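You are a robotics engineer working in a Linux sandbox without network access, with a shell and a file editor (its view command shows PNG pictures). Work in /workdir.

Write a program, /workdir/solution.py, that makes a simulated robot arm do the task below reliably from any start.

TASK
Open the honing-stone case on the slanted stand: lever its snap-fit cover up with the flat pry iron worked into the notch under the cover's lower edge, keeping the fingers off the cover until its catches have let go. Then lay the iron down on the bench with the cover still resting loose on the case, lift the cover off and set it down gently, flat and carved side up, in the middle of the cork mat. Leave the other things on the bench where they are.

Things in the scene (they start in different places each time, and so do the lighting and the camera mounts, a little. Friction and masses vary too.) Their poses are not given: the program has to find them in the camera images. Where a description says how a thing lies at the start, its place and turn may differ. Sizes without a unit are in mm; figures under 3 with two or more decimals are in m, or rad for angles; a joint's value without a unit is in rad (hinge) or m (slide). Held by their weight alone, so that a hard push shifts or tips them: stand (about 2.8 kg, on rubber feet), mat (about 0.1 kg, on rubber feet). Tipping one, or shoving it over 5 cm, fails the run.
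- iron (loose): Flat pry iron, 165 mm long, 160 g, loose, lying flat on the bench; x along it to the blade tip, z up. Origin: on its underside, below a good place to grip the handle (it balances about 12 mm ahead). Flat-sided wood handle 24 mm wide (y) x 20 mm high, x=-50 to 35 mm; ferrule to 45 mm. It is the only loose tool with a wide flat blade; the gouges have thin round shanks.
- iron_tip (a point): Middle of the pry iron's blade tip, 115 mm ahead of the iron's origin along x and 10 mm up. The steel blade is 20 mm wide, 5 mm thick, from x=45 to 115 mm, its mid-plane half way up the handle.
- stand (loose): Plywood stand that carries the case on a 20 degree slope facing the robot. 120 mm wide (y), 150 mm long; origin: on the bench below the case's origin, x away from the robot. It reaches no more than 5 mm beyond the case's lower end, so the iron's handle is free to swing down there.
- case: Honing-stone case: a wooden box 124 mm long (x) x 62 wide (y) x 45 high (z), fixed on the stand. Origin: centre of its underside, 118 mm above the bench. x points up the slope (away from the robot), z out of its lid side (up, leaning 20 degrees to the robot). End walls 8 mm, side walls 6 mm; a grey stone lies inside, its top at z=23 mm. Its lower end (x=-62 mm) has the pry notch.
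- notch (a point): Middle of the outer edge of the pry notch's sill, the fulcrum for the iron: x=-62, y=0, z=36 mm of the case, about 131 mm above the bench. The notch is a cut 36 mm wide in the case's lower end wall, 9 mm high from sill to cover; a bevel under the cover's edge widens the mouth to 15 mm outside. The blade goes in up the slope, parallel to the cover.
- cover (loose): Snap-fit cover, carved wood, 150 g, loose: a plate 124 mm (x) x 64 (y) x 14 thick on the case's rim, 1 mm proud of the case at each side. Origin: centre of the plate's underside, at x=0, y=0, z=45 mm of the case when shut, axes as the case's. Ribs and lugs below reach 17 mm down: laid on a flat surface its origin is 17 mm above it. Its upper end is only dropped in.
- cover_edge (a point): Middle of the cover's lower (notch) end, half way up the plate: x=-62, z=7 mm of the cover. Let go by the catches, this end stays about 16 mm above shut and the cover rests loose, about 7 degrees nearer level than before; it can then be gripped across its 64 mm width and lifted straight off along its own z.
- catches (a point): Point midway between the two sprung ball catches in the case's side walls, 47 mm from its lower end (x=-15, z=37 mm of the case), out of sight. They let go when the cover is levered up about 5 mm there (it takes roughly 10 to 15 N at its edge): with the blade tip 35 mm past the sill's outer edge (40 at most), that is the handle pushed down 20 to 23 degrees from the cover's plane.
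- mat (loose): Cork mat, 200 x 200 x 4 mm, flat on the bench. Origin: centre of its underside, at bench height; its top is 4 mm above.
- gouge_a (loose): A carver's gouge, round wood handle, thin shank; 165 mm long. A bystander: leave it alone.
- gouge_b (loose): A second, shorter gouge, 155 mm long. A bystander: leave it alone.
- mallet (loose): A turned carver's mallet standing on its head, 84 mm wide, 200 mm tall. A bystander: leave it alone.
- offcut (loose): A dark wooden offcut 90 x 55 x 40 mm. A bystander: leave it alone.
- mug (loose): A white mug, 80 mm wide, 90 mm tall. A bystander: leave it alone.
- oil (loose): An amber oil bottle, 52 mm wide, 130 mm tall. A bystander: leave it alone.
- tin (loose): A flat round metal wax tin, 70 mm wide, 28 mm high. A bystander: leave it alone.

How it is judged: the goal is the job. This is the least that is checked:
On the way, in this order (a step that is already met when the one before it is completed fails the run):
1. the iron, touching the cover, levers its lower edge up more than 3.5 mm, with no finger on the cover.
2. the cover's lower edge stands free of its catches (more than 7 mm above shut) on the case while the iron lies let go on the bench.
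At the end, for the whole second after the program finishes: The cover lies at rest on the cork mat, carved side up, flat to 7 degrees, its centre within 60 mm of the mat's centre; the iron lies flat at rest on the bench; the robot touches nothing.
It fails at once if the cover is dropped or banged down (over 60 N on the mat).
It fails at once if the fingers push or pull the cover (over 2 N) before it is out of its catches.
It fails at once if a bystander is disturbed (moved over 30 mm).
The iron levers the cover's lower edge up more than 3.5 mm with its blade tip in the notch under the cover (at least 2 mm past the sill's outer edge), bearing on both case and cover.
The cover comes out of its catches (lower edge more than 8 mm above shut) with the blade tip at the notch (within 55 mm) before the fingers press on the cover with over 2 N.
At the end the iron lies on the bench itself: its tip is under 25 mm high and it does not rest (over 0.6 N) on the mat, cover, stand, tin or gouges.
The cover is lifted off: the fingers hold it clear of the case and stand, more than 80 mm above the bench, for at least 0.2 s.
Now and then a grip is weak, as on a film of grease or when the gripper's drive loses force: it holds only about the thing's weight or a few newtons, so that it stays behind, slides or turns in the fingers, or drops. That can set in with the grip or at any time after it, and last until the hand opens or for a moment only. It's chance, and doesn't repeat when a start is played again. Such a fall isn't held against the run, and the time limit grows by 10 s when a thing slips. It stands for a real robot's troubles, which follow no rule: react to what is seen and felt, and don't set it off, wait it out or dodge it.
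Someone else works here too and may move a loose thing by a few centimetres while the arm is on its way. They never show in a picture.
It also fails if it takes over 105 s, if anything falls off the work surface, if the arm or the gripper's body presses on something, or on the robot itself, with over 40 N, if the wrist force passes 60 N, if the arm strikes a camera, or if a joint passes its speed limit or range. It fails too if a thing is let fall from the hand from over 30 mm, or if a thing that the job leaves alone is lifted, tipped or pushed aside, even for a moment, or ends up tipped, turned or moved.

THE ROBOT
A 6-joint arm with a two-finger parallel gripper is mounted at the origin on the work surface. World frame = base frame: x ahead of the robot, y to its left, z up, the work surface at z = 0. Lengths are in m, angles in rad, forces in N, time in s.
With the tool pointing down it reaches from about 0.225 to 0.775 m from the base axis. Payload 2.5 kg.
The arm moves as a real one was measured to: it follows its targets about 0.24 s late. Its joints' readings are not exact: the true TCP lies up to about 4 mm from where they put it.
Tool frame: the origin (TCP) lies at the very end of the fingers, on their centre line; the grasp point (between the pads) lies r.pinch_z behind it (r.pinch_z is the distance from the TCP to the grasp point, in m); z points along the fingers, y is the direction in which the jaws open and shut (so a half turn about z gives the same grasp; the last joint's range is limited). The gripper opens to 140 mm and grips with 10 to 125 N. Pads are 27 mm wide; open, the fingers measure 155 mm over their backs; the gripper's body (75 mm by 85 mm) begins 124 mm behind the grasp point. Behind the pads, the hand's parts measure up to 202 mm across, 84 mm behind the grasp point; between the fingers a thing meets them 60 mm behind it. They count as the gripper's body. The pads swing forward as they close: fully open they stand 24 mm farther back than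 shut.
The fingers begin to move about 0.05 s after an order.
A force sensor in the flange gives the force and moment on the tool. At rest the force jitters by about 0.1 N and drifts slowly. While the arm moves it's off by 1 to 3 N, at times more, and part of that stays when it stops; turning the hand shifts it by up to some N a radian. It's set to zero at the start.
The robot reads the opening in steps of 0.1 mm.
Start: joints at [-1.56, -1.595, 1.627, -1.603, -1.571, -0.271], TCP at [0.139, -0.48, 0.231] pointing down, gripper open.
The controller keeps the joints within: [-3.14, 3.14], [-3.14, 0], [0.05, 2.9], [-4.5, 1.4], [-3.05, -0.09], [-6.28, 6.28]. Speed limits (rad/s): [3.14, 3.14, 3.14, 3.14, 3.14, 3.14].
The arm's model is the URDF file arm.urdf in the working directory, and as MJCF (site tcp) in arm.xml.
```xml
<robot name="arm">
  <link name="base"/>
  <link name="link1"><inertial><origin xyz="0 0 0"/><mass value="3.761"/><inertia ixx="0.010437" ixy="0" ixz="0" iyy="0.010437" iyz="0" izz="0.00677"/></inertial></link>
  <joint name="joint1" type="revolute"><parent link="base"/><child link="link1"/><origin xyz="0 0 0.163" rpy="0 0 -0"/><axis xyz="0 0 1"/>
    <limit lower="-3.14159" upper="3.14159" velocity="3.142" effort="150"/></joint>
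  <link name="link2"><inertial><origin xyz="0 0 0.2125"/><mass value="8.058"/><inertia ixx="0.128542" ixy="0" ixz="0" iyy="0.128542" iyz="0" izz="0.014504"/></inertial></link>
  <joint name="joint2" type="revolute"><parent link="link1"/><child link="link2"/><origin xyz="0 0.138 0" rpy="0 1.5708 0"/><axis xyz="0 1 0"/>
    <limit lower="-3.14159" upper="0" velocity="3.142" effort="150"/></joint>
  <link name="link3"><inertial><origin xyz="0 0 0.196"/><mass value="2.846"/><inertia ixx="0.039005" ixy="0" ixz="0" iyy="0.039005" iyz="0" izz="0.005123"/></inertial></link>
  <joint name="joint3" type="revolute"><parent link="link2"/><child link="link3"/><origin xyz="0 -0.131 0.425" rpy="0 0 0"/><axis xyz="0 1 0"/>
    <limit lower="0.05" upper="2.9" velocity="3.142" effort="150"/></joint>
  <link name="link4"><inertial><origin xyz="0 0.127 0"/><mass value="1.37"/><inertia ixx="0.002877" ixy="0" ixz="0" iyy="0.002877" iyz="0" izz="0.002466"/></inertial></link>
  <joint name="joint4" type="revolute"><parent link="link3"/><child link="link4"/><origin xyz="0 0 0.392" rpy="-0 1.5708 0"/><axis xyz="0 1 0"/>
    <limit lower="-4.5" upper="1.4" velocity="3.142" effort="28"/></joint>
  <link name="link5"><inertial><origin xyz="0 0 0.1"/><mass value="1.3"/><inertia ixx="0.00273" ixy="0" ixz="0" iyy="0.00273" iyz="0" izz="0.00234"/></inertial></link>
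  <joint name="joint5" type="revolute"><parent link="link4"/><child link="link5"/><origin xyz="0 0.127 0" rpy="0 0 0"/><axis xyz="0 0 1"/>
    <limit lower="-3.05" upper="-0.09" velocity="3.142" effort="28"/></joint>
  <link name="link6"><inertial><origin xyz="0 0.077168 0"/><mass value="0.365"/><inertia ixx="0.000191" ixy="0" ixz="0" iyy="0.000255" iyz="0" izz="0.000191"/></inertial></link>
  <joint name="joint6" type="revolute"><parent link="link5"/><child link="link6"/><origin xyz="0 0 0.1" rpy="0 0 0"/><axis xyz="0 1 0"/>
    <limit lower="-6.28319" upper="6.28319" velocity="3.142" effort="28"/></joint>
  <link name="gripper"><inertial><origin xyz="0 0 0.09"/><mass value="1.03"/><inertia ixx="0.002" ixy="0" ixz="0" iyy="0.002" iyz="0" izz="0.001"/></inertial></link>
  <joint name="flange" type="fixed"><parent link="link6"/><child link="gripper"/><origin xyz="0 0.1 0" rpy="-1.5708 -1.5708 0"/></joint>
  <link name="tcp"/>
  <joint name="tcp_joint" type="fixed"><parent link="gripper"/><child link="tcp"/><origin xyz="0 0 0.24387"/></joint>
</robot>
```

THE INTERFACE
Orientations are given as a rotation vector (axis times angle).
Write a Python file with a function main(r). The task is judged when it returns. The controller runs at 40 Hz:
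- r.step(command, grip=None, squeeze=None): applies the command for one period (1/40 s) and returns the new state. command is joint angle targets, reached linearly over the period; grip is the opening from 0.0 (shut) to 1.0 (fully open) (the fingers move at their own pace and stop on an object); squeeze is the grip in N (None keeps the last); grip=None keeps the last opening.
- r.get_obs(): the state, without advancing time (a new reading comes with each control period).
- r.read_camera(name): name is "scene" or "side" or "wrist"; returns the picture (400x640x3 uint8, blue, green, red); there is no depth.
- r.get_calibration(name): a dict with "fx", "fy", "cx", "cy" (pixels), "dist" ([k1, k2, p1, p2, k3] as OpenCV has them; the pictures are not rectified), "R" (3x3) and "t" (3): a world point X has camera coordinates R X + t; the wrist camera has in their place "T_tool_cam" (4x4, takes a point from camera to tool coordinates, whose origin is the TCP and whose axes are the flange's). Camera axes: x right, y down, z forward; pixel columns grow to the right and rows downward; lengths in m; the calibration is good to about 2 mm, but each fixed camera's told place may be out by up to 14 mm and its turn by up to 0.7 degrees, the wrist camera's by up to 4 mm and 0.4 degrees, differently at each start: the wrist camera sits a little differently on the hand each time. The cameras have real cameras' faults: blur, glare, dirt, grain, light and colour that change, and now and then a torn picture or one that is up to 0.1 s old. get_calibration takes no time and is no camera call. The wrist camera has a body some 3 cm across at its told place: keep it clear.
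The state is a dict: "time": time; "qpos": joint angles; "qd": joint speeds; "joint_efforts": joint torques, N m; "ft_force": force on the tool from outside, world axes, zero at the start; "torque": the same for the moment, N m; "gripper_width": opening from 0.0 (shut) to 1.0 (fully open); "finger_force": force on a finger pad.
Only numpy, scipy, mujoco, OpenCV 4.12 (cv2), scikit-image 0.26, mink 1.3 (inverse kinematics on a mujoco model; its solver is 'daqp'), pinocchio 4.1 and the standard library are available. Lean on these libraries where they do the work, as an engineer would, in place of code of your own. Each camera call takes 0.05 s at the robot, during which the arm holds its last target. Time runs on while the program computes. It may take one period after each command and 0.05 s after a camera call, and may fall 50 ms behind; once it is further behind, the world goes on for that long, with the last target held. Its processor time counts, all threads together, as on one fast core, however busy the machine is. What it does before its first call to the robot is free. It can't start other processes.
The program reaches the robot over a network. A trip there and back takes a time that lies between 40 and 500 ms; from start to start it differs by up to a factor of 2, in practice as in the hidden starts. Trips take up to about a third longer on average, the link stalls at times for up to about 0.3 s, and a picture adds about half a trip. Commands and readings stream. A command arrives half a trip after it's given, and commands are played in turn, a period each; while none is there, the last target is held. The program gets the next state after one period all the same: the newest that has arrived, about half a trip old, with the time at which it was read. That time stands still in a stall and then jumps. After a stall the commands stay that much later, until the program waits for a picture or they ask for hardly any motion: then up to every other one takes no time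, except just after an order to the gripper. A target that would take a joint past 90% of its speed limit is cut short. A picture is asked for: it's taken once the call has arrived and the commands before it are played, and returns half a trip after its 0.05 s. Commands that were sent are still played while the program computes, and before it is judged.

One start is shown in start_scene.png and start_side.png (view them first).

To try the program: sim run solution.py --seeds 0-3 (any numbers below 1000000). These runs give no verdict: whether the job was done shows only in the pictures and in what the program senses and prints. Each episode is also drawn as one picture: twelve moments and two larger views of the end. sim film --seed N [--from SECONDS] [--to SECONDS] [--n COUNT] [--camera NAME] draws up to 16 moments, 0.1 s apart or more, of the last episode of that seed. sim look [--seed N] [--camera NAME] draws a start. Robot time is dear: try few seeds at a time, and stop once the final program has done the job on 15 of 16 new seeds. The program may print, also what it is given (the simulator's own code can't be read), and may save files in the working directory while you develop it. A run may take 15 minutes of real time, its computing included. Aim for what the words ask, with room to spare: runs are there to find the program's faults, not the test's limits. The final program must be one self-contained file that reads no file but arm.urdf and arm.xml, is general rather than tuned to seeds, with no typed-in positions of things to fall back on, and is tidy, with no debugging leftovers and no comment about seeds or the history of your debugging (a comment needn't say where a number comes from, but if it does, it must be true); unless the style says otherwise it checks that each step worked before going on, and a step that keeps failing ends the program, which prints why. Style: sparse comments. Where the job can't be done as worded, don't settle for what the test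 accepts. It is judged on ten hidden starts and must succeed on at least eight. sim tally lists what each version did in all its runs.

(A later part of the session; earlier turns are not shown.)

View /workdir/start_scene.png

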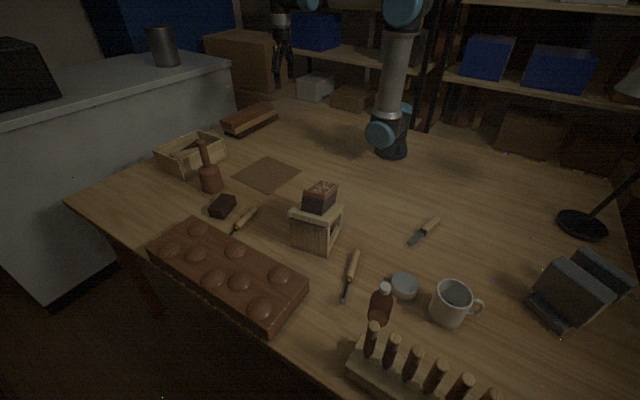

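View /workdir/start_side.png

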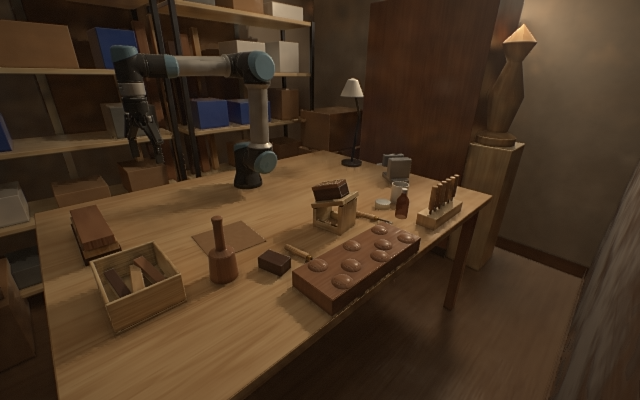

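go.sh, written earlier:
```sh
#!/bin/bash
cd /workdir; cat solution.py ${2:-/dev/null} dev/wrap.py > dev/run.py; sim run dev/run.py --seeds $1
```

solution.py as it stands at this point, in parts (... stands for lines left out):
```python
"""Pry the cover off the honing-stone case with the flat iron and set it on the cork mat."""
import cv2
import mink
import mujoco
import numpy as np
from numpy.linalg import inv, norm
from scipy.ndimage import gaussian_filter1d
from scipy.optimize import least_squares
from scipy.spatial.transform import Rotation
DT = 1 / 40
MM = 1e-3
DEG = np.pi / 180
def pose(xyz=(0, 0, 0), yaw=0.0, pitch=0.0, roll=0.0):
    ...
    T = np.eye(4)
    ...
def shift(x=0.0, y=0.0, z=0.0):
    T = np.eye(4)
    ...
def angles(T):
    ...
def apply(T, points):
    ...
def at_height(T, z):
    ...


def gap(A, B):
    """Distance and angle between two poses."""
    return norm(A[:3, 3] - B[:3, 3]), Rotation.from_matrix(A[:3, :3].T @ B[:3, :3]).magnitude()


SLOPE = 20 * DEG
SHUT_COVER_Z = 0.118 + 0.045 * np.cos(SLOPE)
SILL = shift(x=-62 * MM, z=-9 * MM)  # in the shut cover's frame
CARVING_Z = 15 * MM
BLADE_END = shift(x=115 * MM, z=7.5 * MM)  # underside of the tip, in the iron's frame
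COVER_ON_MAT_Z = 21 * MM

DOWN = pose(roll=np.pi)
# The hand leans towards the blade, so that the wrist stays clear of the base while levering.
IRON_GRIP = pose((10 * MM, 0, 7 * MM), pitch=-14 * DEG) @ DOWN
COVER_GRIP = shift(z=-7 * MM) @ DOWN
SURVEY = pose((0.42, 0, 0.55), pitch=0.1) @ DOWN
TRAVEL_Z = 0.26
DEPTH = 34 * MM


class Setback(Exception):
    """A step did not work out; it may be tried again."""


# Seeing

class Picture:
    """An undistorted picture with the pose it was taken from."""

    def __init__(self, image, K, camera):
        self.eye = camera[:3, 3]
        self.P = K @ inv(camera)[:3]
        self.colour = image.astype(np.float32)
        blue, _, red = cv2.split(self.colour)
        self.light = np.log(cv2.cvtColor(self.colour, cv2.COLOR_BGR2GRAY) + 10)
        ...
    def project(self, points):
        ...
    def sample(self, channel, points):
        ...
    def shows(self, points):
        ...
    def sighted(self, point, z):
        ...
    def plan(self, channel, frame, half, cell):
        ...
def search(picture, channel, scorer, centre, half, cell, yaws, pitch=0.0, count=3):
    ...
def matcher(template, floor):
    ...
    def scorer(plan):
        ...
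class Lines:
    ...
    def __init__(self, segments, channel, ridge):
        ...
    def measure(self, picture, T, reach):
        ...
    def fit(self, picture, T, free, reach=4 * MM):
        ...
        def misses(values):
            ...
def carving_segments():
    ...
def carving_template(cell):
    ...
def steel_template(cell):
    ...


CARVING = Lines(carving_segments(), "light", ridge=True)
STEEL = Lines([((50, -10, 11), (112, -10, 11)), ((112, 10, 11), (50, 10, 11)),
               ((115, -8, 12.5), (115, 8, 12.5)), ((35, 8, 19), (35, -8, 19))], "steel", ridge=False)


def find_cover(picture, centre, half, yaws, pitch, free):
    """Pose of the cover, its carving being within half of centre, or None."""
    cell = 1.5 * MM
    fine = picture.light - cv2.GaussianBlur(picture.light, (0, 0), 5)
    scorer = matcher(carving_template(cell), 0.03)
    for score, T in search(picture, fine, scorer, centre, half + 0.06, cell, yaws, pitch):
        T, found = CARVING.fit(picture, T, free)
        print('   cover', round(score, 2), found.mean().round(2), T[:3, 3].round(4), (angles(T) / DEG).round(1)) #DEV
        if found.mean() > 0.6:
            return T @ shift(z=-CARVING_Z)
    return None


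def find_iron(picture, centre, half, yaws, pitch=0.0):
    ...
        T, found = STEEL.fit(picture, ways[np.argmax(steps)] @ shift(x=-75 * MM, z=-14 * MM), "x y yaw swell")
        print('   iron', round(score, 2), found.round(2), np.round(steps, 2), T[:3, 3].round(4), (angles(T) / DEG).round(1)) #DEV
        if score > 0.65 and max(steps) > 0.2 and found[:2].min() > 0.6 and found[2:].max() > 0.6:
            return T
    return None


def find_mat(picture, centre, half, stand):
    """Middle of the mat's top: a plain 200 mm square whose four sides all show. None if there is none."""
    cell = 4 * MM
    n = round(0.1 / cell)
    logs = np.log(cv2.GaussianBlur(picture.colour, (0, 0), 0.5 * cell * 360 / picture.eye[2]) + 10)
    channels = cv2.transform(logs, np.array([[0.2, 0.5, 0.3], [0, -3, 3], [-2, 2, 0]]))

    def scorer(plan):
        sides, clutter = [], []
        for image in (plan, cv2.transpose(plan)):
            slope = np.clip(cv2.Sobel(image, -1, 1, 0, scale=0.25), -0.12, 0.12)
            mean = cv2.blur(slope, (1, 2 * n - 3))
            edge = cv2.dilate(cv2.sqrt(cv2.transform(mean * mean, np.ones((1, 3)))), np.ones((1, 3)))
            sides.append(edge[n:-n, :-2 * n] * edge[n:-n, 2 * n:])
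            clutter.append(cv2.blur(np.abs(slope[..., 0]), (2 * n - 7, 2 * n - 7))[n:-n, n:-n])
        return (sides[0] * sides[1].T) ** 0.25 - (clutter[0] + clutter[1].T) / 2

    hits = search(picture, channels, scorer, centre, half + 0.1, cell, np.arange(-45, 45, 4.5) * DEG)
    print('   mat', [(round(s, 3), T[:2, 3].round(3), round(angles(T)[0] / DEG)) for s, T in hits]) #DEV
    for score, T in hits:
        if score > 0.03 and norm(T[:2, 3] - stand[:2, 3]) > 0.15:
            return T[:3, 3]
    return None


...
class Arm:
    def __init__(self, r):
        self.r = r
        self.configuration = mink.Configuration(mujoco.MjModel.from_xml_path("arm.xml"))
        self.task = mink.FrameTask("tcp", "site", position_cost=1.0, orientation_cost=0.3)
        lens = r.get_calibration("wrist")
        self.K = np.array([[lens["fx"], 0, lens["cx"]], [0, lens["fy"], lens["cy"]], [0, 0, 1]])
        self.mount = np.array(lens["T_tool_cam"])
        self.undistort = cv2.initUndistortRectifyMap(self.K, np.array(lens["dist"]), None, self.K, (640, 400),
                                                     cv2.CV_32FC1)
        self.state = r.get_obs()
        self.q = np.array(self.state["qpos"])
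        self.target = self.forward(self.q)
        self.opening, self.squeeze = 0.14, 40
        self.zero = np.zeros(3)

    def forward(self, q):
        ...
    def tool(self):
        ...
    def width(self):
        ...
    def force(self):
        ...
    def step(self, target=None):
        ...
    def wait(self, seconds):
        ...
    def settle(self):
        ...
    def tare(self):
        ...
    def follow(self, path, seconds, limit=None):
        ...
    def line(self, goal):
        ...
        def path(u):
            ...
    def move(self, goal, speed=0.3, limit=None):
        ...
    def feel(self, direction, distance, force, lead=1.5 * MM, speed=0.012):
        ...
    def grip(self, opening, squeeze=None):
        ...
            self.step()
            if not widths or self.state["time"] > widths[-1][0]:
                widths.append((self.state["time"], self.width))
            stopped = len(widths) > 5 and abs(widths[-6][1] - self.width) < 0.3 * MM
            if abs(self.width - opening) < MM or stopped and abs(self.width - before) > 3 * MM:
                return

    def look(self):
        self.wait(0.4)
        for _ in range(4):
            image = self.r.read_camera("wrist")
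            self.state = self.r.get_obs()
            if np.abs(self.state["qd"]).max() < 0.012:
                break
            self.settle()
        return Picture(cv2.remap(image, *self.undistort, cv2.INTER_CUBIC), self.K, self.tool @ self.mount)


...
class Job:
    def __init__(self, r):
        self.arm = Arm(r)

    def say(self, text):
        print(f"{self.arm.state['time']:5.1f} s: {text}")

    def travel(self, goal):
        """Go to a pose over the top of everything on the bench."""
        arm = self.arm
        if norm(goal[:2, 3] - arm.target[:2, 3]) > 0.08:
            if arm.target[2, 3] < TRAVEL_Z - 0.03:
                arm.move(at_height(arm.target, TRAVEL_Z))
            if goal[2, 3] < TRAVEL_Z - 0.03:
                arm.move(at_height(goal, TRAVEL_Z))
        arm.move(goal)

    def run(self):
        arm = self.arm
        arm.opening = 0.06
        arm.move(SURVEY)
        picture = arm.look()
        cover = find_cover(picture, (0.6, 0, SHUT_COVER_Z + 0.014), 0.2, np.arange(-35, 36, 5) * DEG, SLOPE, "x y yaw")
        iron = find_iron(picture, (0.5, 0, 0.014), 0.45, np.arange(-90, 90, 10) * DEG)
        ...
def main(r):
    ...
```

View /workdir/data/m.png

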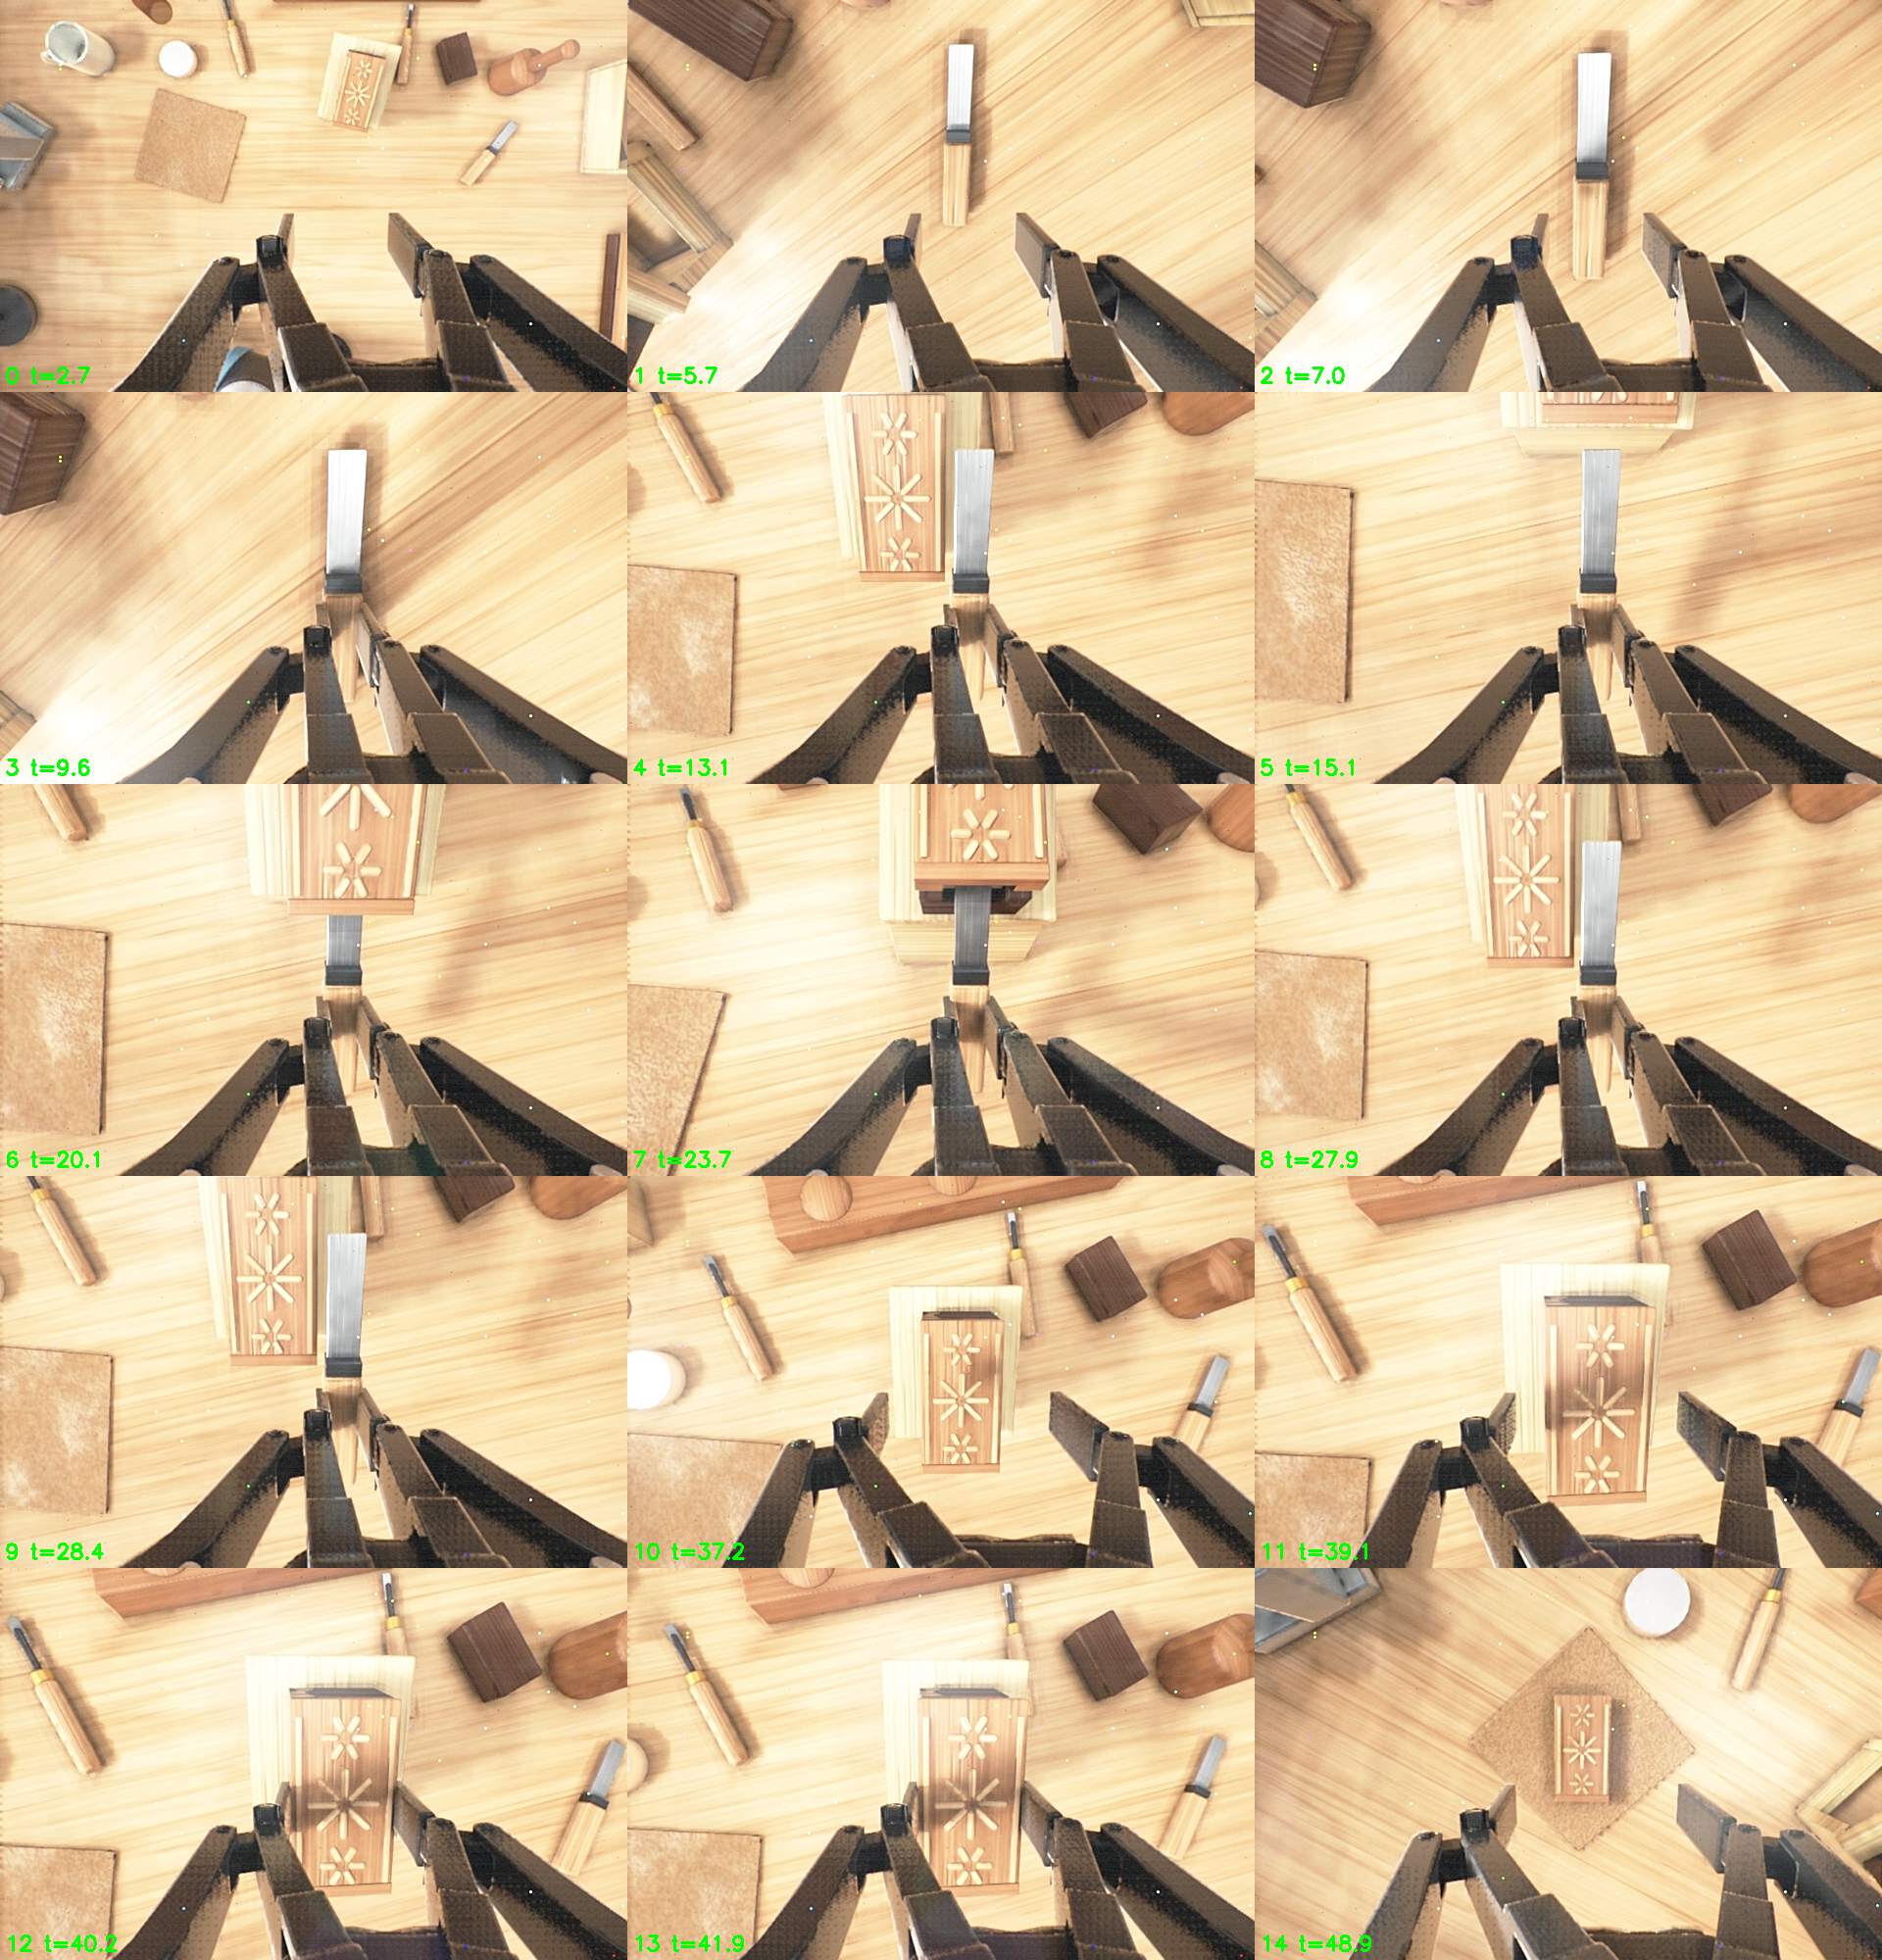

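```bash
cd /workdir && python3 - <<'E'
s=open('solution.py').read()
head=s[:s.index('# The job')]
a=head.index('SLOPE = 20'); b=head.index('class Setback')
head=head[:a]+'''SLOPE = 20 * DEG
SHUT_COVER_Z = 0.118 + 0.045 * np.cos(SLOPE)
COVER_ON_BENCH_Z = 17 * MM
MAT_Z = 4 * MM
CARVING_MIDDLE = np.array([0, 0, 15]) * MM  # in the cover's frame
COVER_EDGE = np.array([-62, 0, 0]) * MM
SILL = shift(x=-62 * MM, z=-9 * MM)  # in the shut cover's frame
STEEL_MIDDLE = np.array([75, 0, 14]) * MM  # in the iron's frame
BLADE_END = shift(x=115 * MM, z=7.5 * MM)  # underside of the tip

DOWN = pose(roll=np.pi)
# The hand leans towards the blade, so that the wrist stays clear of the base while levering.
IRON_GRIP = pose((10 * MM, 0, 7 * MM), pitch=-14 * DEG) @ DOWN
COVER_GRIP = shift(z=-7 * MM) @ DOWN
BESIDE_COVER = shift(-0.08, -0.05, 0.055)  # where the held iron leaves the camera a view of the carving
VIEWPOINTS = [pose((0.42, y, z), yaw, 0.1) @ DOWN
              for y, z, yaw in ((0, 0.55, 0), (-0.15, 0.45, -0.3), (0.15, 0.45, 0.3))]
UP = np.array([0.0, 0.0, 1.0])
TRAVEL_Z = 0.25
CARRY_Z = 0.06
BLADE_DEPTH = 34 * MM
TRIES = 4


'''+head[b:]
a=head.index('def find_cover'); b=head.index('# Moving')
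head=head[:a]+'''def fan(T, degrees, step):
    """Yaws to either side of that of pose T."""
    return angles(T)[0] + np.arange(-degrees, degrees + 1, step) * DEG


def find_cover(picture, centre, half, yaws, pitch, free):
    """Pose of the cover, the middle of its carving being within half of centre, or None."""
    cell = 1.5 * MM
    fine = picture.light - cv2.GaussianBlur(picture.light, (0, 0), 5)
    scorer = matcher(carving_template(cell), 0.03)
    for score, T in search(picture, fine, scorer, centre, half + 0.06, cell, yaws, pitch):
        T, found = CARVING.fit(picture, T, free)
        print('   cover', round(score, 2), found.mean().round(2), T[:3, 3].round(4), (angles(T) / DEG).round(1)) #DEV
        if found.mean() > 0.65:
            return T @ shift(*-CARVING_MIDDLE)
    return None


def fit_iron(picture, guess):
    """Pose of the iron close to a guess, at the guess's height and pitch, or None."""
    T, found = STEEL.fit(picture, guess, "x y yaw swell")
    print('   fit', found.round(2), T[:3, 3].round(4), (angles(T) / DEG).round(1)) #DEV
    return T if found[:2].min() > 0.3 and found[:2].mean() > 0.6 and found[2:].max() > 0.6 else None


def find_iron(picture, centre, half, yaws, pitch=0.0, least=0.6):
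    """Pose of the iron, the middle of its steel being within half of centre, or None."""
    cell = 2.5 * MM
    joint = np.array([[(x, y, 4) for y in (-5, 0, 5)] for x in (-33, -35, -37, -45, -50, -55)]) * MM
    scorer = matcher(steel_template(cell), 0.03)
    for score, T in search(picture, picture.steel, scorer, centre, half + 0.06, cell, yaws, pitch, count=4):
        # The handle is at the end where the dark ferrule meets bright wood.
        ways = [T, pose(T[:3, 3], angles(T)[0] + np.pi, pitch)]
        steps = [np.diff(picture.sample(picture.light, apply(way, joint)).reshape(2, -1).mean(1))[0] for way in ways]
        print('   iron', round(score, 2), np.round(steps, 2)) #DEV
        if score > least and max(steps) > 0.15 and norm(T[:2, 3]) > 0.2:
            iron = fit_iron(picture, ways[np.argmax(steps)] @ shift(*-STEEL_MIDDLE))
            if iron is not None:
                return iron
    return None


def find_mat(picture, centre, half, yaws, stand):
    """Pose of the mat's top, a plain 200 mm square whose four sides all show, or None."""
    cell = 4 * MM
    n = round(0.1 / cell)
    blur = 0.5 * norm(picture.project(centre + [0, cell, 0]) - picture.project(centre))
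    logs = np.log(cv2.GaussianBlur(picture.colour, (0, 0), blur) + 10)
    channels = cv2.transform(logs, np.array([[0.2, 0.5, 0.3], [0, -3, 3], [-2, 2, 0]]))

    def scorer(plan):
        sides, clutter = [], []
        for image in (plan, cv2.transpose(plan)):
            slope = np.clip(cv2.Sobel(image, -1, 1, 0, scale=0.25), -0.12, 0.12)
            mean = cv2.blur(slope, (1, 2 * n - 3))
            edge = cv2.dilate(cv2.sqrt(cv2.transform(mean * mean, np.ones((1, 3)))), np.ones((1, 3)))
            sides.append(edge[n:-n, :-2 * n] * edge[n:-n, 2 * n:])
            clutter.append(cv2.blur(np.abs(slope[..., 0]), (2 * n - 7, 2 * n - 7))[n:-n, n:-n])
        return (sides[0] * sides[1].T) ** 0.25 - (clutter[0] + clutter[1].T) / 2

    hits = search(picture, channels, scorer, centre, half + 0.1, cell, yaws, count=5)
    print('   mat', [(round(s, 3), T[:2, 3].round(3).tolist(), round(angles(T)[0] / DEG)) for s, T in hits[:3]]) #DEV
    for score, T in hits:
        if score > 0.05 and picture.eye[2] and norm(T[:2, 3] - stand[:2, 3]) > 0.15 and norm(T[:2, 3]) > 0.33:
            return T
    return None


'''.replace(' and picture.eye[2]','')+head[b:]
head=head.replace("self.wait(0.4)","self.wait(0.5)")
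head=head.replace('''    def look(self):''','''    def travel(self, goal):
        """Go to a pose over the top of everything on the bench."""
        if norm(goal[:2, 3] - self.target[:2, 3]) > 0.06:
            for T in (self.target, goal):
                if T[2, 3] < TRAVEL_Z - 0.02:
                    self.move(at_height(T, TRAVEL_Z))
        self.move(goal)

    def holding(self):
        return self.opening == 0 and self.width > 10 * MM

    def look(self):''')
head=head.replace('''    def look(self):
        self.wait(0.5)
        for _ in range(4):''','''    def see(self, finder):
        """What finder makes of a wrist picture; a spoilt picture is taken again."""
        self.wait(0.5)
        for _ in range(2):
            result = finder(self.look())
            if result is not None:
                break
        return result

    def look(self):
        for _ in range(4):''')
head=head.replace("return Picture(cv2.remap(image, *self.undistort, cv2.INTER_CUBIC), self.K, self.tool @ self.mount)","self.picture = Picture(cv2.remap(image, *self.undistort, cv2.INTER_CUBIC), self.K, self.tool @ self.mount)\n        return self.picture")
head=head.replace("        self.zero = np.zeros(3)\n","        self.zero = np.zeros(3)\n        self.picture = None\n")
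job='''# The job

def need(value, why):
    if value is None:
        raise Setback(why)
    return value


class Job:
    def __init__(self, r):
        self.arm = Arm(r)
        self.case = self.mat = None  # the case is known by the pose of its cover when shut
        self.iron = self.cover = None  # where they were last seen lying, None if lost
        self.home = None  # the iron's free place on the bench
        self.held = None  # the iron's pose in the hand
        self.seen_high = 0.0  # how much too high the camera sees things
        self.seen_aside = 0.0  # where it sees the middle of the jaws, along the tool's y
        self.lever_angle = 27 * DEG
        self.shut, self.iron_away, self.done = True, False, False

    def say(self, text):
        print(f"{self.arm.state['time']:5.1f} s: {text}")

    def run(self):
        failures = Counter()
        while not self.done:
            if self.home is None:
                step = self.survey
            elif self.shut or not self.iron_away:
                step = self.use_iron
            else:
                step = self.move_cover
            try:
                step()
            except Setback as why:
                self.say(why)
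                failures[step] += 1
                if failures[step] == TRIES:
                    self.say(f"giving up, {step.__name__} keeps failing: {why}")
                    return

    def scan(self, finder, why):
        """Look over the bench from above, from one place after another, until finder has a result."""
        self.arm.opening = 0.046
        for viewpoint in VIEWPOINTS:
            self.arm.travel(viewpoint)
            result = self.arm.see(finder)
            if result is not None:
                return result
        raise Setback(why)

    def survey(self):
        def everything(picture):
            if self.case is None:
                middle = np.array([0.6, 0, SHUT_COVER_Z + CARVING_MIDDLE[2] * np.cos(SLOPE)])
                self.case = find_cover(picture, middle, 0.2, np.arange(-35, 36, 5) * DEG, SLOPE, "x y yaw")
            if self.iron is None:
                self.iron = iron_on_bench(picture)
            if self.mat is None and self.case is not None:
                self.mat = find_mat(picture, np.array([0.45, 0, MAT_Z]), 0.42, np.arange(-45, 45, 4.5) * DEG, self.case)
            return None if self.mat is None else self.iron

        self.scan(everything, "cannot find the case, the iron and the mat")
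        self.cover, self.home = self.case, self.iron
        self.say("found the case, the iron and the mat")

    # The iron

    def use_iron(self):
        self.take_iron()
        try:
            if self.shut:
                self.carry(self.case @ BESIDE_COVER)
                self.inspect()
            if self.shut:
                self.lever()
                self.arm.move(self.case @ BESIDE_COVER @ inv(self.held))
                self.inspect()
            if self.shut:
                self.lever_angle = 31 * DEG
                raise Setback("the catches did not let go")
            self.say("the cover is loose")
        finally:
            if self.arm.holding():
                self.lay_iron()

    def lost_iron(self, picture):
        """The iron on the bench, or hanging by its blade in the notch."""
        hanging = self.case @ SILL @ pose(pitch=6 * DEG) @ shift(x=BLADE_DEPTH / 2) @ inv(BLADE_END)
        iron = iron_on_bench(picture)
        return iron

    def take_iron(self):
        arm = self.arm
        self.iron_away = False
        iron = self.iron if self.iron is not None else self.scan(self.lost_iron, "cannot find the iron")
        self.iron = None
        arm.opening = 0.046
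        for height in (0.11, 0.03, 0.03, 0.03):
            arm.travel(shift(z=height) @ iron @ IRON_GRIP)
            before = iron
            iron = need(arm.see(lambda picture: find_iron(picture, apply(before, STEEL_MIDDLE), 0.07,
                                                          fan(before, 40, 10), angles(before)[1])),
                        "the iron is not where it was")
            distance, angle = gap(before, iron)
            if height < 0.1 and distance < 6 * MM and angle < 6 * DEG:
                break
        self.iron = iron
        if gap(iron, self.home)[0] < 0.08 and self.held is None:
            self.home = iron
        arm.tare()
        arm.move(iron @ IRON_GRIP, 0.05, limit=15)
        arm.settle()
        arm.grip(0, 100)
        seen = arm.see(lambda picture: find_iron(picture, apply(iron, STEEL_MIDDLE), 0.02, fan(iron, 0, 1)), 0)
        if seen is None or not 14 * MM < arm.width < 27 * MM:
            arm.grip(0.046)
            raise Setback("the fingers missed the iron's handle")
        self.held = inv(arm.tool) @ seen
        self.seen_aside = apply(self.held, STEEL_MIDDLE)[1]
        self.say(f"gripped the iron {arm.width:.4f} {arm.state['finger_force']:.0f} {self.seen_aside:.4f}")
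        arm.move(at_height(arm.target, CARRY_Z))

    def check_hold(self):
        if not self.arm.holding():
            raise Setback("the iron has slipped out of the fingers")

    def carry(self, goal):
        """Carry the iron round the front of the stand."""
        arm = self.arm
        ahead = pose(yaw=angles(self.case)[0])[:3, 0]
        start = arm.target @ self.held
        stops = [shift(*-max(0, (T - self.case)[:3, 3] @ ahead + 0.225) * ahead) @ T for T in (start, goal)]
        for stop in (stops if norm((goal - start)[:2, 3]) > 0.04 else []) + [goal]:
            arm.move(stop @ inv(self.held))
            self.check_hold()
            self.iron = None

    def inspect(self):
        """Measure the cover, and make sure the iron still sits in the hand as it was gripped."""
        arm = self.arm
        self.note_cover(need(arm.see(lambda picture: find_cover(
            picture, apply(self.case, CARVING_MIDDLE), 0.06, fan(self.case, 20, 5), SLOPE - 3 * DEG,
            "x y z yaw pitch")), "cannot see the cover"))
        self.check_hold()
        expected = arm.tool @ self.held
        seen = fit_iron(arm.picture, expected)
        if seen is None:
            seen = arm.see(lambda picture: fit_iron(picture, expected), 0)
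        ends = np.array([[35, 0, 12.5], [115, 0, 12.5]]) * MM
        if seen is not None: print('   inhand', ((apply(seen, ends) - apply(expected, ends)) * 1e3).round(1).tolist(), arm.state['finger_force']) #DEV
        if seen is None or np.abs(apply(seen, ends) - apply(expected, ends)).max() > 2.5 * MM:
            raise Setback("the iron has shifted in the fingers")
        if self.shut and arm.state["finger_force"] < arm.squeeze / 3:
            raise Setback("the grip on the iron has gone weak")

    def note_cover(self, cover):
        """Tell from the cover's pitch and the height of its lower edge whether it is in its catches."""
        yaw, pitch, _ = angles(cover)
        rise = apply(cover, COVER_EDGE)[2] - self.seen_high - apply(self.case, COVER_EDGE)[2]
        self.cover = cover
        self.shut = abs(pitch - SLOPE) < 3.5 * DEG and abs(rise) < 9 * MM
        print('   rise', round(rise, 4), self.shut) #DEV
        if self.shut:
            picture = self.arm.picture
            carving, _ = CARVING.fit(picture, pose(apply(cover, CARVING_MIDDLE), yaw, SLOPE), "x y z yaw")
            z = apply(self.case, CARVING_MIDDLE)[2]
            self.seen_high = carving[2, 3] - z
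            self.case = pose(picture.sighted(carving[:3, 3], z), angles(carving)[0], SLOPE) @ shift(*-CARVING_MIDDLE)

    def lever(self):
        arm = self.arm
        along, normal = self.case[:3, 0], self.case[:3, 2]

        def blade(depth, height, angle=0.0):
            """Hand pose with the blade's underside at height over the sill and its tip depth past it."""
            return self.case @ SILL @ pose((0, 0, height), pitch=angle) @ shift(x=depth) @ inv(self.held @ BLADE_END)

        depth, clear = 5 * MM, 2.5 * MM
        arm.move(blade(-0.02, 0.06))
        arm.move(blade(-0.02, clear))
        arm.move(blade(-4 * MM, clear))
        try:
            arm.tare()
            if arm.feel(along, 4 * MM + depth, 4, lead=3 * MM) is not None:
                raise Setback("the blade does not go into the notch")
            sill = clear - need(arm.feel(-normal, 9 * MM, 2), "cannot feel the notch's sill")
            print('   sill', round(sill, 4)) #DEV
            clear = sill + 2 * MM
            arm.move(blade(depth, clear))
            depth = BLADE_DEPTH
            arm.move(blade(depth, clear), 0.025, limit=12)
            arm.move(blade(depth, sill))
            arm.follow(lambda u: blade(depth, sill - u * MM, u * self.lever_angle), 2.5, limit=30)
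            arm.wait(0.3)
        finally:
            reached = (inv(self.case @ SILL) @ arm.target @ self.held @ BLADE_END)[0, 3]
            arm.move(blade(min(depth, reached + 3 * MM), clear), 0.04)
            arm.move(blade(-0.02, clear), 0.06)
            arm.move(blade(-0.02, 0.07))

    def lay_iron(self):
        arm, home = self.arm, self.home
        self.carry(shift(z=CARRY_Z) @ home)
        # In a light grip an iron that has turned in the fingers is pressed flat again by the bench.
        arm.squeeze = 12
        arm.move(shift(z=4 * MM) @ home @ inv(self.held), 0.08)
        arm.tare()
        self.check_hold()
        d = arm.feel(-UP, 6 * MM, 2.5)
        print('   bench', d) #DEV
        arm.grip(0.046)
        arm.move(shift(z=0.11) @ home @ IRON_GRIP)
        self.iron = need(arm.see(lambda picture: find_iron(picture, apply(home, STEEL_MIDDLE), 0.07, fan(home, 40, 10))),
                         "the iron is not lying flat where it was put")
        self.iron_away = True
        self.say("laid the iron down")

    # The cover

    def lost_cover(self, picture):
        """The cover, carved side up, on the case or on the bench."""
        cover = find_cover(picture, apply(self.case, CARVING_MIDDLE), 0.08, fan(self.case, 40, 5), SLOPE - 5 * DEG,
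                           "x y z yaw pitch")
        if cover is None:
            middle = (self.case[:3, 3] + self.mat[:3, 3]) / 2
            middle[2] = COVER_ON_BENCH_Z + CARVING_MIDDLE[2]
            cover = find_cover(picture, middle, 0.28, np.arange(-90, 90, 6) * DEG, 0, "x y z yaw pitch")
        return cover

    def see_cover(self, guess, half=0.06):
        yaw, pitch, _ = angles(guess)
        return self.arm.see(lambda picture: find_cover(picture, apply(guess, CARVING_MIDDLE), half, fan(guess, 20, 5),
                                                       pitch, "x y z yaw pitch"))

    def as_seen(self, tool):
        """The cover's pose as the camera sees it when it is gripped properly at this tool pose."""
        return tool @ shift(y=self.seen_aside) @ inv(COVER_GRIP) @ shift(z=self.seen_high)

    def grip_for(self, cover):
        return cover @ inv(self.as_seen(np.eye(4)))

    def move_cover(self):
        arm = self.arm
        cover = self.cover if self.cover is not None else self.scan(self.lost_cover, "cannot find the cover's carved side")
        self.cover = None
        arm.opening = 0.096
        for _ in range(3):
            before = cover
            arm.travel(self.grip_for(before) @ shift(z=-0.05))
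            cover = need(self.see_cover(before), "the cover is not where it was")
            if gap(before, cover)[0] < 10 * MM:
                break
        self.note_cover(cover)
        if self.shut:
            raise Setback("the cover is in its catches")
        grip = self.grip_for(cover)
        arm.tare()
        arm.move(grip, 0.06, limit=15)
        arm.settle()
        arm.grip(0, 22)
        if not 56 * MM < arm.width < 68 * MM:
            arm.grip(0.096)
            arm.move(grip @ shift(z=-0.05))
            raise Setback("the fingers missed the cover's sides")
        self.say(f"gripped the cover {arm.width:.4f} {arm.state['finger_force']:.0f} {arm.force.round(1)}")
        arm.move(grip @ shift(z=-0.045), 0.05, limit=30)
        slip = self.cover_slip()
        if slip is None or slip is not NO_SLIP or arm.state["finger_force"] < arm.squeeze / 3:
            if arm.holding():
                arm.squeeze = 10
                arm.move(grip @ (slip if slip is not None else NO_SLIP), 0.04)
            arm.grip(0.096)
            arm.move(grip @ shift(z=-0.05))
            raise Setback("the cover slipped as it was lifted")
        self.cover = None
        self.place_cover()

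    def cover_slip(self):
        """The change of hand pose that makes up for the cover's slip in the fingers; None if it is not seen there."""
        arm = self.arm
        seen = self.see_cover(self.as_seen(arm.target), 0.03)
        if seen is None or not arm.holding():
            return None
        slip = inv(self.grip_for(seen)) @ arm.tool
        distance, angle = gap(slip, NO_SLIP)
        print('   slip', (slip[:3, 3] * 1e3).round(1), round(angle / DEG, 1), arm.state['finger_force']) #DEV
        return slip if distance > 4 * MM or angle > 4 * DEG else NO_SLIP

    def place_cover(self):
        arm = self.arm
        yaw = np.arctan2(self.mat[1, 3], self.mat[0, 3])
        height = max(arm.target[2, 3], 0.08)

        def over_mat(z):
            return pose((*self.mat[:2, 3], z), yaw) @ COVER_GRIP

        # From here the mat shows beside the held cover.
        aside = np.sign(self.mat[1, 3] - self.case[1, 3]) * 0.18
        arm.move(over_mat(TRAVEL_Z - 0.03) @ shift(-0.06, aside, 0))
        slip = self.cover_slip()
        if not arm.holding():
            raise Setback("the cover has slipped out of the fingers")
        self.see_mat()
        slip = NO_SLIP if slip is None else slip
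        arm.move(over_mat(TRAVEL_Z - 0.03))
        arm.move(over_mat(MAT_Z + COVER_ON_BENCH_Z + 0.03) @ slip)
        if not arm.holding():
            raise Setback("the cover has slipped out of the fingers")
        arm.move(over_mat(MAT_Z + COVER_ON_BENCH_Z + 7 * MM) @ slip)
        arm.tare()
        d = arm.feel(-UP, 14 * MM, 2)
        print('   matfeel', d) #DEV
        arm.grip(0.086)
        arm.move(over_mat(0.07))
        arm.move(over_mat(TRAVEL_Z) @ shift(x=-0.05))
        self.cover = cover = need(self.see_cover(pose((*self.mat[:2, 3], MAT_Z + COVER_ON_BENCH_Z), yaw), 0.08),
                                  "the cover is not lying where it was put")
        self.see_mat()
        off = norm((cover - self.mat)[:2, 3])
        if off > 0.03 or abs(angles(cover)[1]) > 6 * DEG:
            raise Setback("the cover does not lie flat in the middle of the mat")
        self.say(f"done: the cover lies {off / MM:.0f} mm from the middle of the mat")
        self.done = True

    def see_mat(self):
        mat = find_mat(self.arm.picture, self.mat[:3, 3], 0.07, fan(self.mat, 24, 4), self.case)
        self.mat = self.mat if mat is None else mat


def main(r):
    cv2.setNumThreads(1)
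    Job(r).run()
'''
head=head.replace('''def find_mat(''','''def iron_on_bench(picture):
    return find_iron(picture, np.array([0.5, 0, STEEL_MIDDLE[2]]), 0.47, np.arange(-90, 90, 10) * DEG, least=0.7)


def find_mat(''')
head=head.replace('def see(self, finder):','def see(self, finder, pause=0.5):').replace("self.wait(0.5)","self.wait(pause)")
head=head.replace("import cv2\n","from collections import Counter\n\nimport cv2\n",1).replace("TRAVEL_Z = 0.25","NO_SLIP = np.eye(4)\nTRAVEL_Z = 0.25")
open('solution.py','w').write(head+job)
E
python3 -c "import solution" && dev/go.sh 1-4
```

```text
seed 1: ran (50.81 s, 0.28 s of it while the program computed)
  peaks (forces smoothed over 0.04 s; joint_speed as a share of its limit): {'wrist_N': 13.01, 'joint_speed': 0.46}
  printed:
    log data/r_218390836.pkl
       cover 0.7 1.0 [0.5502 0.0821 0.1744] [11.4 20.  -0. ]
       iron 0.88 [0.67 0.05]
       fit [1. 1. 1. 1.] [0.506  0.2665 0.    ] [-5.2 -0.   0. ]
       mat [(0.136, [0.393, -0.241], 5), (0.077, [0.278, -0.048], 0), (0.065, [0.538, 0.364], 0)]
      2.8 s: found the case, the iron and the mat
       iron 0.95 [0.76 0.08]
       fit [1. 1. 1. 1.] [0.5059 0.2664 0.    ] [-5.1 -0.   0. ]
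       iron 0.95 [0.78 0.01]
       fit [1. 1. 1. 1.] [0.5056 0.2666 0.    ] [-5.2 -0.   0. ]
       iron 0.94 [0.69 0.  ]
       fit [1. 1. 1. 1.] [0.5056 0.2683 0.    ] [-4.8 -0.   0. ]
      9.2 s: gripped the iron 0.0183 99 -0.0021
       cover 0.62 1.0 [0.5505 0.0814 0.1773] [11.3 21.2 -0. ]
       rise 0.0018 True
       fit [1. 1. 1. 1.] [0.4726 0.0165 0.1845] [10.9 20.   0. ]
       inhand [[-0.0, 0.7, 0.0], [0.1, 0.1, -0.0]] 98.18037098666537
       sill -0.0013
       cover 0.5 1.0 [0.5507 0.0813 0.1847] [11.3 14.1  0. ]
       rise 0.0135 False
       fit [1. 1. 1. 1.] [0.4734 0.0162 0.1844] [11. 20.  0.]
       inhand [[-0.0, 0.7, 0.0], [0.1, 0.0, 0.0]] 98.25186406480498
     26.9 s: the cover is loose
       bench 0.003964892263863824
       iron 0.95 [0.76 0.04]
       fit [1. 1. 1. 1.] [0.506  0.2662 0.    ] [-5. -0.  0.]
     34.2 s: laid the iron down
       cover 0.71 1.0 [0.5503 0.0817 0.1848] [11.5 14.1 -0. ]
       rise 0.0135 False
     39.1 s: gripped the cover 0.0628 26 [-1.  -0.7  1.5]
       cover 0.66 1.0 [0.5396 0.0797 0.2279] [11.9 14.1  0. ]
       slip [-0.1  0.2 -0.3] 0.3 25.915412306785583
       cover 0.52 0.93 [ 0.4368 -0.0539  0.2371] [-31.3  -0.7  -0. ]
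       slip [ 0.7  0.5 -0.2] 0.7 25.91916650533676
       mat [(0.14, [0.389, -0.242], 5), (0.058, [0.421, -0.237], 1), (0.052, [0.341, -0.245], 5)]
       matfeel 0.0053536051253095344
       cover 0.78 1.0 [ 0.3886 -0.2384  0.0406] [-31.3   1.5   0. ]
       mat [(0.121, [0.393, -0.241], 5), (0.048, [0.441, -0.237], 1), (0.024, [0.329, -0.242], 5)]
     49.4 s: done: the cover lies 5 mm from the middle of the mat
seed 2: ran (52.95 s, 0.27 s of it while the program computed)
  peaks (forces smoothed over 0.04 s; joint_speed as a share of its limit): {'wrist_N': 13.58, 'joint_speed': 0.47}; upsets: ['iron was moved 19 mm at 5.4 s']
  printed:
    log data/r_218391316.pkl
       cover 0.74 1.0 [ 0.6111 -0.031   0.1744] [-10.6  20.    0. ]
       iron 0.9 [0.95 0.17]
       fit [1. 1. 1. 1.] [ 0.4092 -0.3278  0.    ] [-31.5  -0.    0. ]
       mat [(0.143, [0.452, 0.325], 5), (0.068, [0.274, -0.064], 0), (0.067, [0.666, -0.071], -9)]
      2.9 s: found the case, the iron and the mat
       iron 0.93 [ 0.9 -0.1]
       fit [1. 1. 1. 1.] [ 0.4283 -0.3326  0.    ] [-31.4  -0.    0. ]
       iron 0.92 [ 0.63 -0.23]
       fit [1. 1. 1. 1.] [ 0.4285 -0.332   0.    ] [-31.3  -0.    0. ]
       iron 0.91 [ 0.31 -0.24]
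       fit [1. 1. 1. 1.] [ 0.4278 -0.3328  0.    ] [-31.7  -0.    0. ]
      9.7 s: gripped the iron 0.0183 99 0.0015
       cover 0.6 1.0 [ 0.6118 -0.0285  0.1747] [-10.6  20.3   0. ]
       rise 0.0 True
       fit [1. 1. 1. 1.] [ 0.5148 -0.0637  0.1844] [-10.7  20.    0. ]
       inhand [[0.6, 0.0, 0.0], [0.5, -0.1, -0.0]] 98.16933983740071
       sill -0.0018
       cover 0.5 1.0 [ 0.612  -0.0286  0.1824] [-10.7  13.6   0. ]
       rise 0.0139 False
       fit [1. 1. 1. 1.] [ 0.5157 -0.0612  0.1844] [-10.6  20.    0. ]
       inhand [[0.5, -0.0, -0.0], [0.5, -0.1, 0.0]] 98.25620300098535
     27.9 s: the cover is loose
       bench 0.003968619109829714
       iron 0.93 [ 0.86 -0.08]
       fit [1. 1. 1. 1.] [ 0.4287 -0.3327  0.    ] [-31.4  -0.    0. ]
     35.0 s: laid the iron down
       cover 0.58 1.0 [ 0.6115 -0.0277  0.1816] [-10.6  13.1   0. ]
       rise 0.0137 False
     40.5 s: gripped the cover 0.0628 26 [-1.6 -0.9  1.7]
       cover 0.48 0.97 [ 0.6015 -0.0254  0.2251] [-10.8  12.8   0. ]
       slip [ 0.   0.4 -0.1] 0.3 26.161657869815826
       cover 0.52 0.98 [0.5097 0.1434 0.2352] [35.7 -0.9  0. ]
       slip [-0.1  0.4  0.2] 0.9 26.145833730697632
       mat [(0.141, [0.452, 0.325], 5), (0.048, [0.456, 0.277], 5), (0.04, [0.484, 0.329], 1)]
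       matfeel 0.0060706521981782995
       cover 0.81 1.0 [0.4544 0.3234 0.0365] [35.7 -0.8  0. ]
       mat [(0.108, [0.452, 0.329], 5), (0.043, [0.488, 0.328], 5), (0.032, [0.52, 0.331], 5)]
     51.6 s: done: the cover lies 6 mm from the middle of the mat
seed 3: ran (52.77 s, 0.25 s of it while the program computed)
  peaks (forces smoothed over 0.04 s; joint_speed as a share of its limit): {'wrist_N': 13.94, 'joint_speed': 0.4}; upsets: ['iron was moved 25 mm at 4.5 s']
  printed:
    log data/r_218391208.pkl
       cover 0.71 1.0 [0.5556 0.0128 0.1744] [-0.1 20.  -0. ]
       iron 0.87 [0.77 0.2 ]
       fit [1.   1.   0.67 0.67] [ 0.5049 -0.2414  0.    ] [-16.2  -0.    0. ]
       mat [(0.155, [0.405, 0.257], 14), (0.069, [0.686, -0.06], 0), (0.061, [0.686, -0.16], 0)]
      2.9 s: found the case, the iron and the mat
       iron 0.95 [ 0.88 -0.13]
       fit [1. 1. 1. 1.] [ 0.4943 -0.2204  0.    ] [-16.1  -0.    0. ]
       iron 0.95 [ 0.59 -0.13]
       fit [1. 1. 1. 1.] [ 0.494  -0.2206  0.    ] [-16.1  -0.    0. ]
       iron 0.93 [ 0.42 -0.15]
       fit [1. 1. 1. 1.] [ 0.4939 -0.2212  0.    ] [-16.1  -0.    0. ]
      9.8 s: gripped the iron 0.0183 99 0.0006
       cover 0.67 1.0 [0.5566 0.0122 0.1771] [-0.2 20.2  0. ]
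       rise 0.0026 True
       fit [1. 1. 1. 1.] [ 0.4665 -0.0368  0.1844] [-0.2 20.   0. ]
       inhand [[0.2, 0.1, 0.0], [0.2, 0.1, 0.0]] 98.17036976266536
       sill -0.0008
       cover 0.42 1.0 [0.5568 0.012  0.1849] [-0.2 13.6  0. ]
       rise 0.014 False
       fit [1. 1. 1. 1.] [ 0.468  -0.0369  0.1844] [-0.3 20.   0. ]
       inhand [[0.2, 0.2, 0.0], [0.2, 0.1, -0.0]] 98.25817625431227
     27.7 s: the cover is loose
       bench 0.003953796760853744
       iron 0.95 [0.79 0.02]
       fit [1. 1. 1. 1.] [ 0.494  -0.2207  0.    ] [-16.  -0.   0.]
     35.1 s: laid the iron down
       cover 0.64 1.0 [0.556  0.0125 0.184 ] [-0.2 12.6  0. ]
       rise 0.0141 False
     40.3 s: gripped the cover 0.0628 26 [-1.2 -1.7  1.7]
       cover 0.53 0.93 [0.5462 0.013  0.2283] [-0.2 12.9  0. ]
       slip [-0.4  0.4  0.6] 0.4 26.22614085674286
       cover 0.61 0.98 [0.4511 0.0724 0.2383] [32.5  0.3 -0. ]
       slip [-0.7  0.4  0.7] 0.3 26.227603554725647
       mat [(0.152, [0.406, 0.253], 14), (0.055, [0.419, 0.215], 14), (0.041, [0.45, 0.255], 14)]
       matfeel 0.006348713143921724
       cover 0.82 1.0 [0.4056 0.2524 0.0397] [32.3  0.5  0. ]
       mat [(0.117, [0.41, 0.254], 14), (0.026, [0.45, 0.255], 14), (0.025, [0.34, 0.234], 10)]
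     51.3 s: done: the cover lies 4 mm from the middle of the mat
seed 4: ran (28.42 s, 0.34 s of it while the program computed)
  peaks (forces smoothed over 0.04 s; joint_speed as a share of its limit): {'wrist_N': 11.96, 'joint_speed': 0.38}
  printed:
    log data/r_218390441.pkl
       cover 0.65 1.0 [ 0.6173 -0.0149  0.1744] [11. 20.  0.]
       iron 0.91 [ 0.69 -0.02]
       fit [1. 1. 1. 1.] [ 0.4092 -0.2612  0.    ] [-0.7 -0.   0. ]
       mat [(0.144, [0.477, 0.291], -5), (0.071, [0.306, -0.052], 0), (0.065, [0.694, -0.192], 0)]
      2.9 s: found the case, the iron and the mat
       iron 0.93 [ 0.53 -0.2 ]
       fit [1. 1. 1. 0.] [ 0.4086 -0.2635  0.    ] [ 0. -0.  0.]
       iron 0.94 [ 0.42 -0.19]
       fit [1. 1. 1. 0.] [ 0.4087 -0.2634  0.    ] [ 0. -0.  0.]
       iron 0.94 [-0.1 -0.2]
       iron 0.18 [-0.33 -0.01]
       iron 0.06 [-0.59 -0.09]
       iron 0.04 [-0.55 -0.05]
       iron 0.94 [-0.07 -0.21]
       iron 0.18 [-0.32 -0.02]
       iron 0.06 [-0.6  -0.08]
       iron 0.04 [-0.05 -0.07]
     10.3 s: the fingers missed the iron's handle
       iron 0.95 [ 0.43 -0.22]
       fit [1. 1. 1. 0.] [ 0.4087 -0.2639  0.    ] [ 0.1 -0.   0. ]
       iron 0.95 [ 0.41 -0.19]
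       fit [1. 1. 1. 0.] [ 0.4089 -0.2639  0.    ] [ 0.1 -0.   0. ]
       iron 0.94 [-0.08 -0.2 ]
       iron 0.18 [-0.3 -0. ]
       iron 0.07 [-0.59 -0.09]
       iron 0.04 [-0.04 -0.07]
       iron 0.94 [-0.06 -0.2 ]
       iron 0.18 [-0.31  0.  ]
       iron 0.07 [-0.6  -0.09]
       iron 0.04 [-0.04 -0.08]
     15.8 s: the fingers missed the iron's handle
       iron 0.95 [ 0.42 -0.22]
       fit [1. 1. 1. 0.] [ 0.4089 -0.2644  0.    ] [ 0.2 -0.   0. ]
       iron 0.94 [ 0.41 -0.18]
       fit [1. 1. 1. 0.] [ 0.4091 -0.2644  0.    ] [ 0.2 -0.   0. ]
       iron 0.94 [-0.01 -0.18]
       iron 0.18 [-0.31  0.  ]
       iron 0.06 [ 0.31 -0.09]
       iron 0.03 [-0.04 -0.08]
       iron 0.94 [-0.01 -0.19]
       iron 0.18 [-0.3   0.01]
       iron 0.07 [ 0.38 -0.09]
       iron 0.03 [-0.04 -0.08]
     21.4 s: the fingers missed the iron's handle
       iron 0.95 [ 0.42 -0.2 ]
       fit [1. 1. 1. 0.] [ 0.4091 -0.2649  0.    ] [ 0.4 -0.   0. ]
       iron 0.94 [ 0.41 -0.17]
       fit [1. 1. 1. 0.] [ 0.4092 -0.2649  0.    ] [ 0.4 -0.   0. ]
       iron 0.94 [-0.1 -0.2]
       iron 0.18 [-0.29  0.02]
       iron 0.07 [-0.56 -0.08]
       iron 0.04 [-0.04 -0.08]
       iron 0.94 [-0.06 -0.19]
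       iron 0.17 [-0.28  0.02]
       iron 0.07 [-0.49 -0.09]
       iron 0.04 [-0.04 -0.08]
     27.0 s: the fingers missed the iron's handle
     27.0 s: giving up, use_iron keeps failing: the fingers missed the iron's handle
seed 1 drawn, picture: /workdir/pics/film_11_1.png
seed 2 drawn, picture: /workdir/pics/film_11_2.png
seed 3 drawn, picture: /workdir/pics/film_11_3.png
seed 4 drawn, picture: /workdir/pics/film_11_4.png
4 run
```

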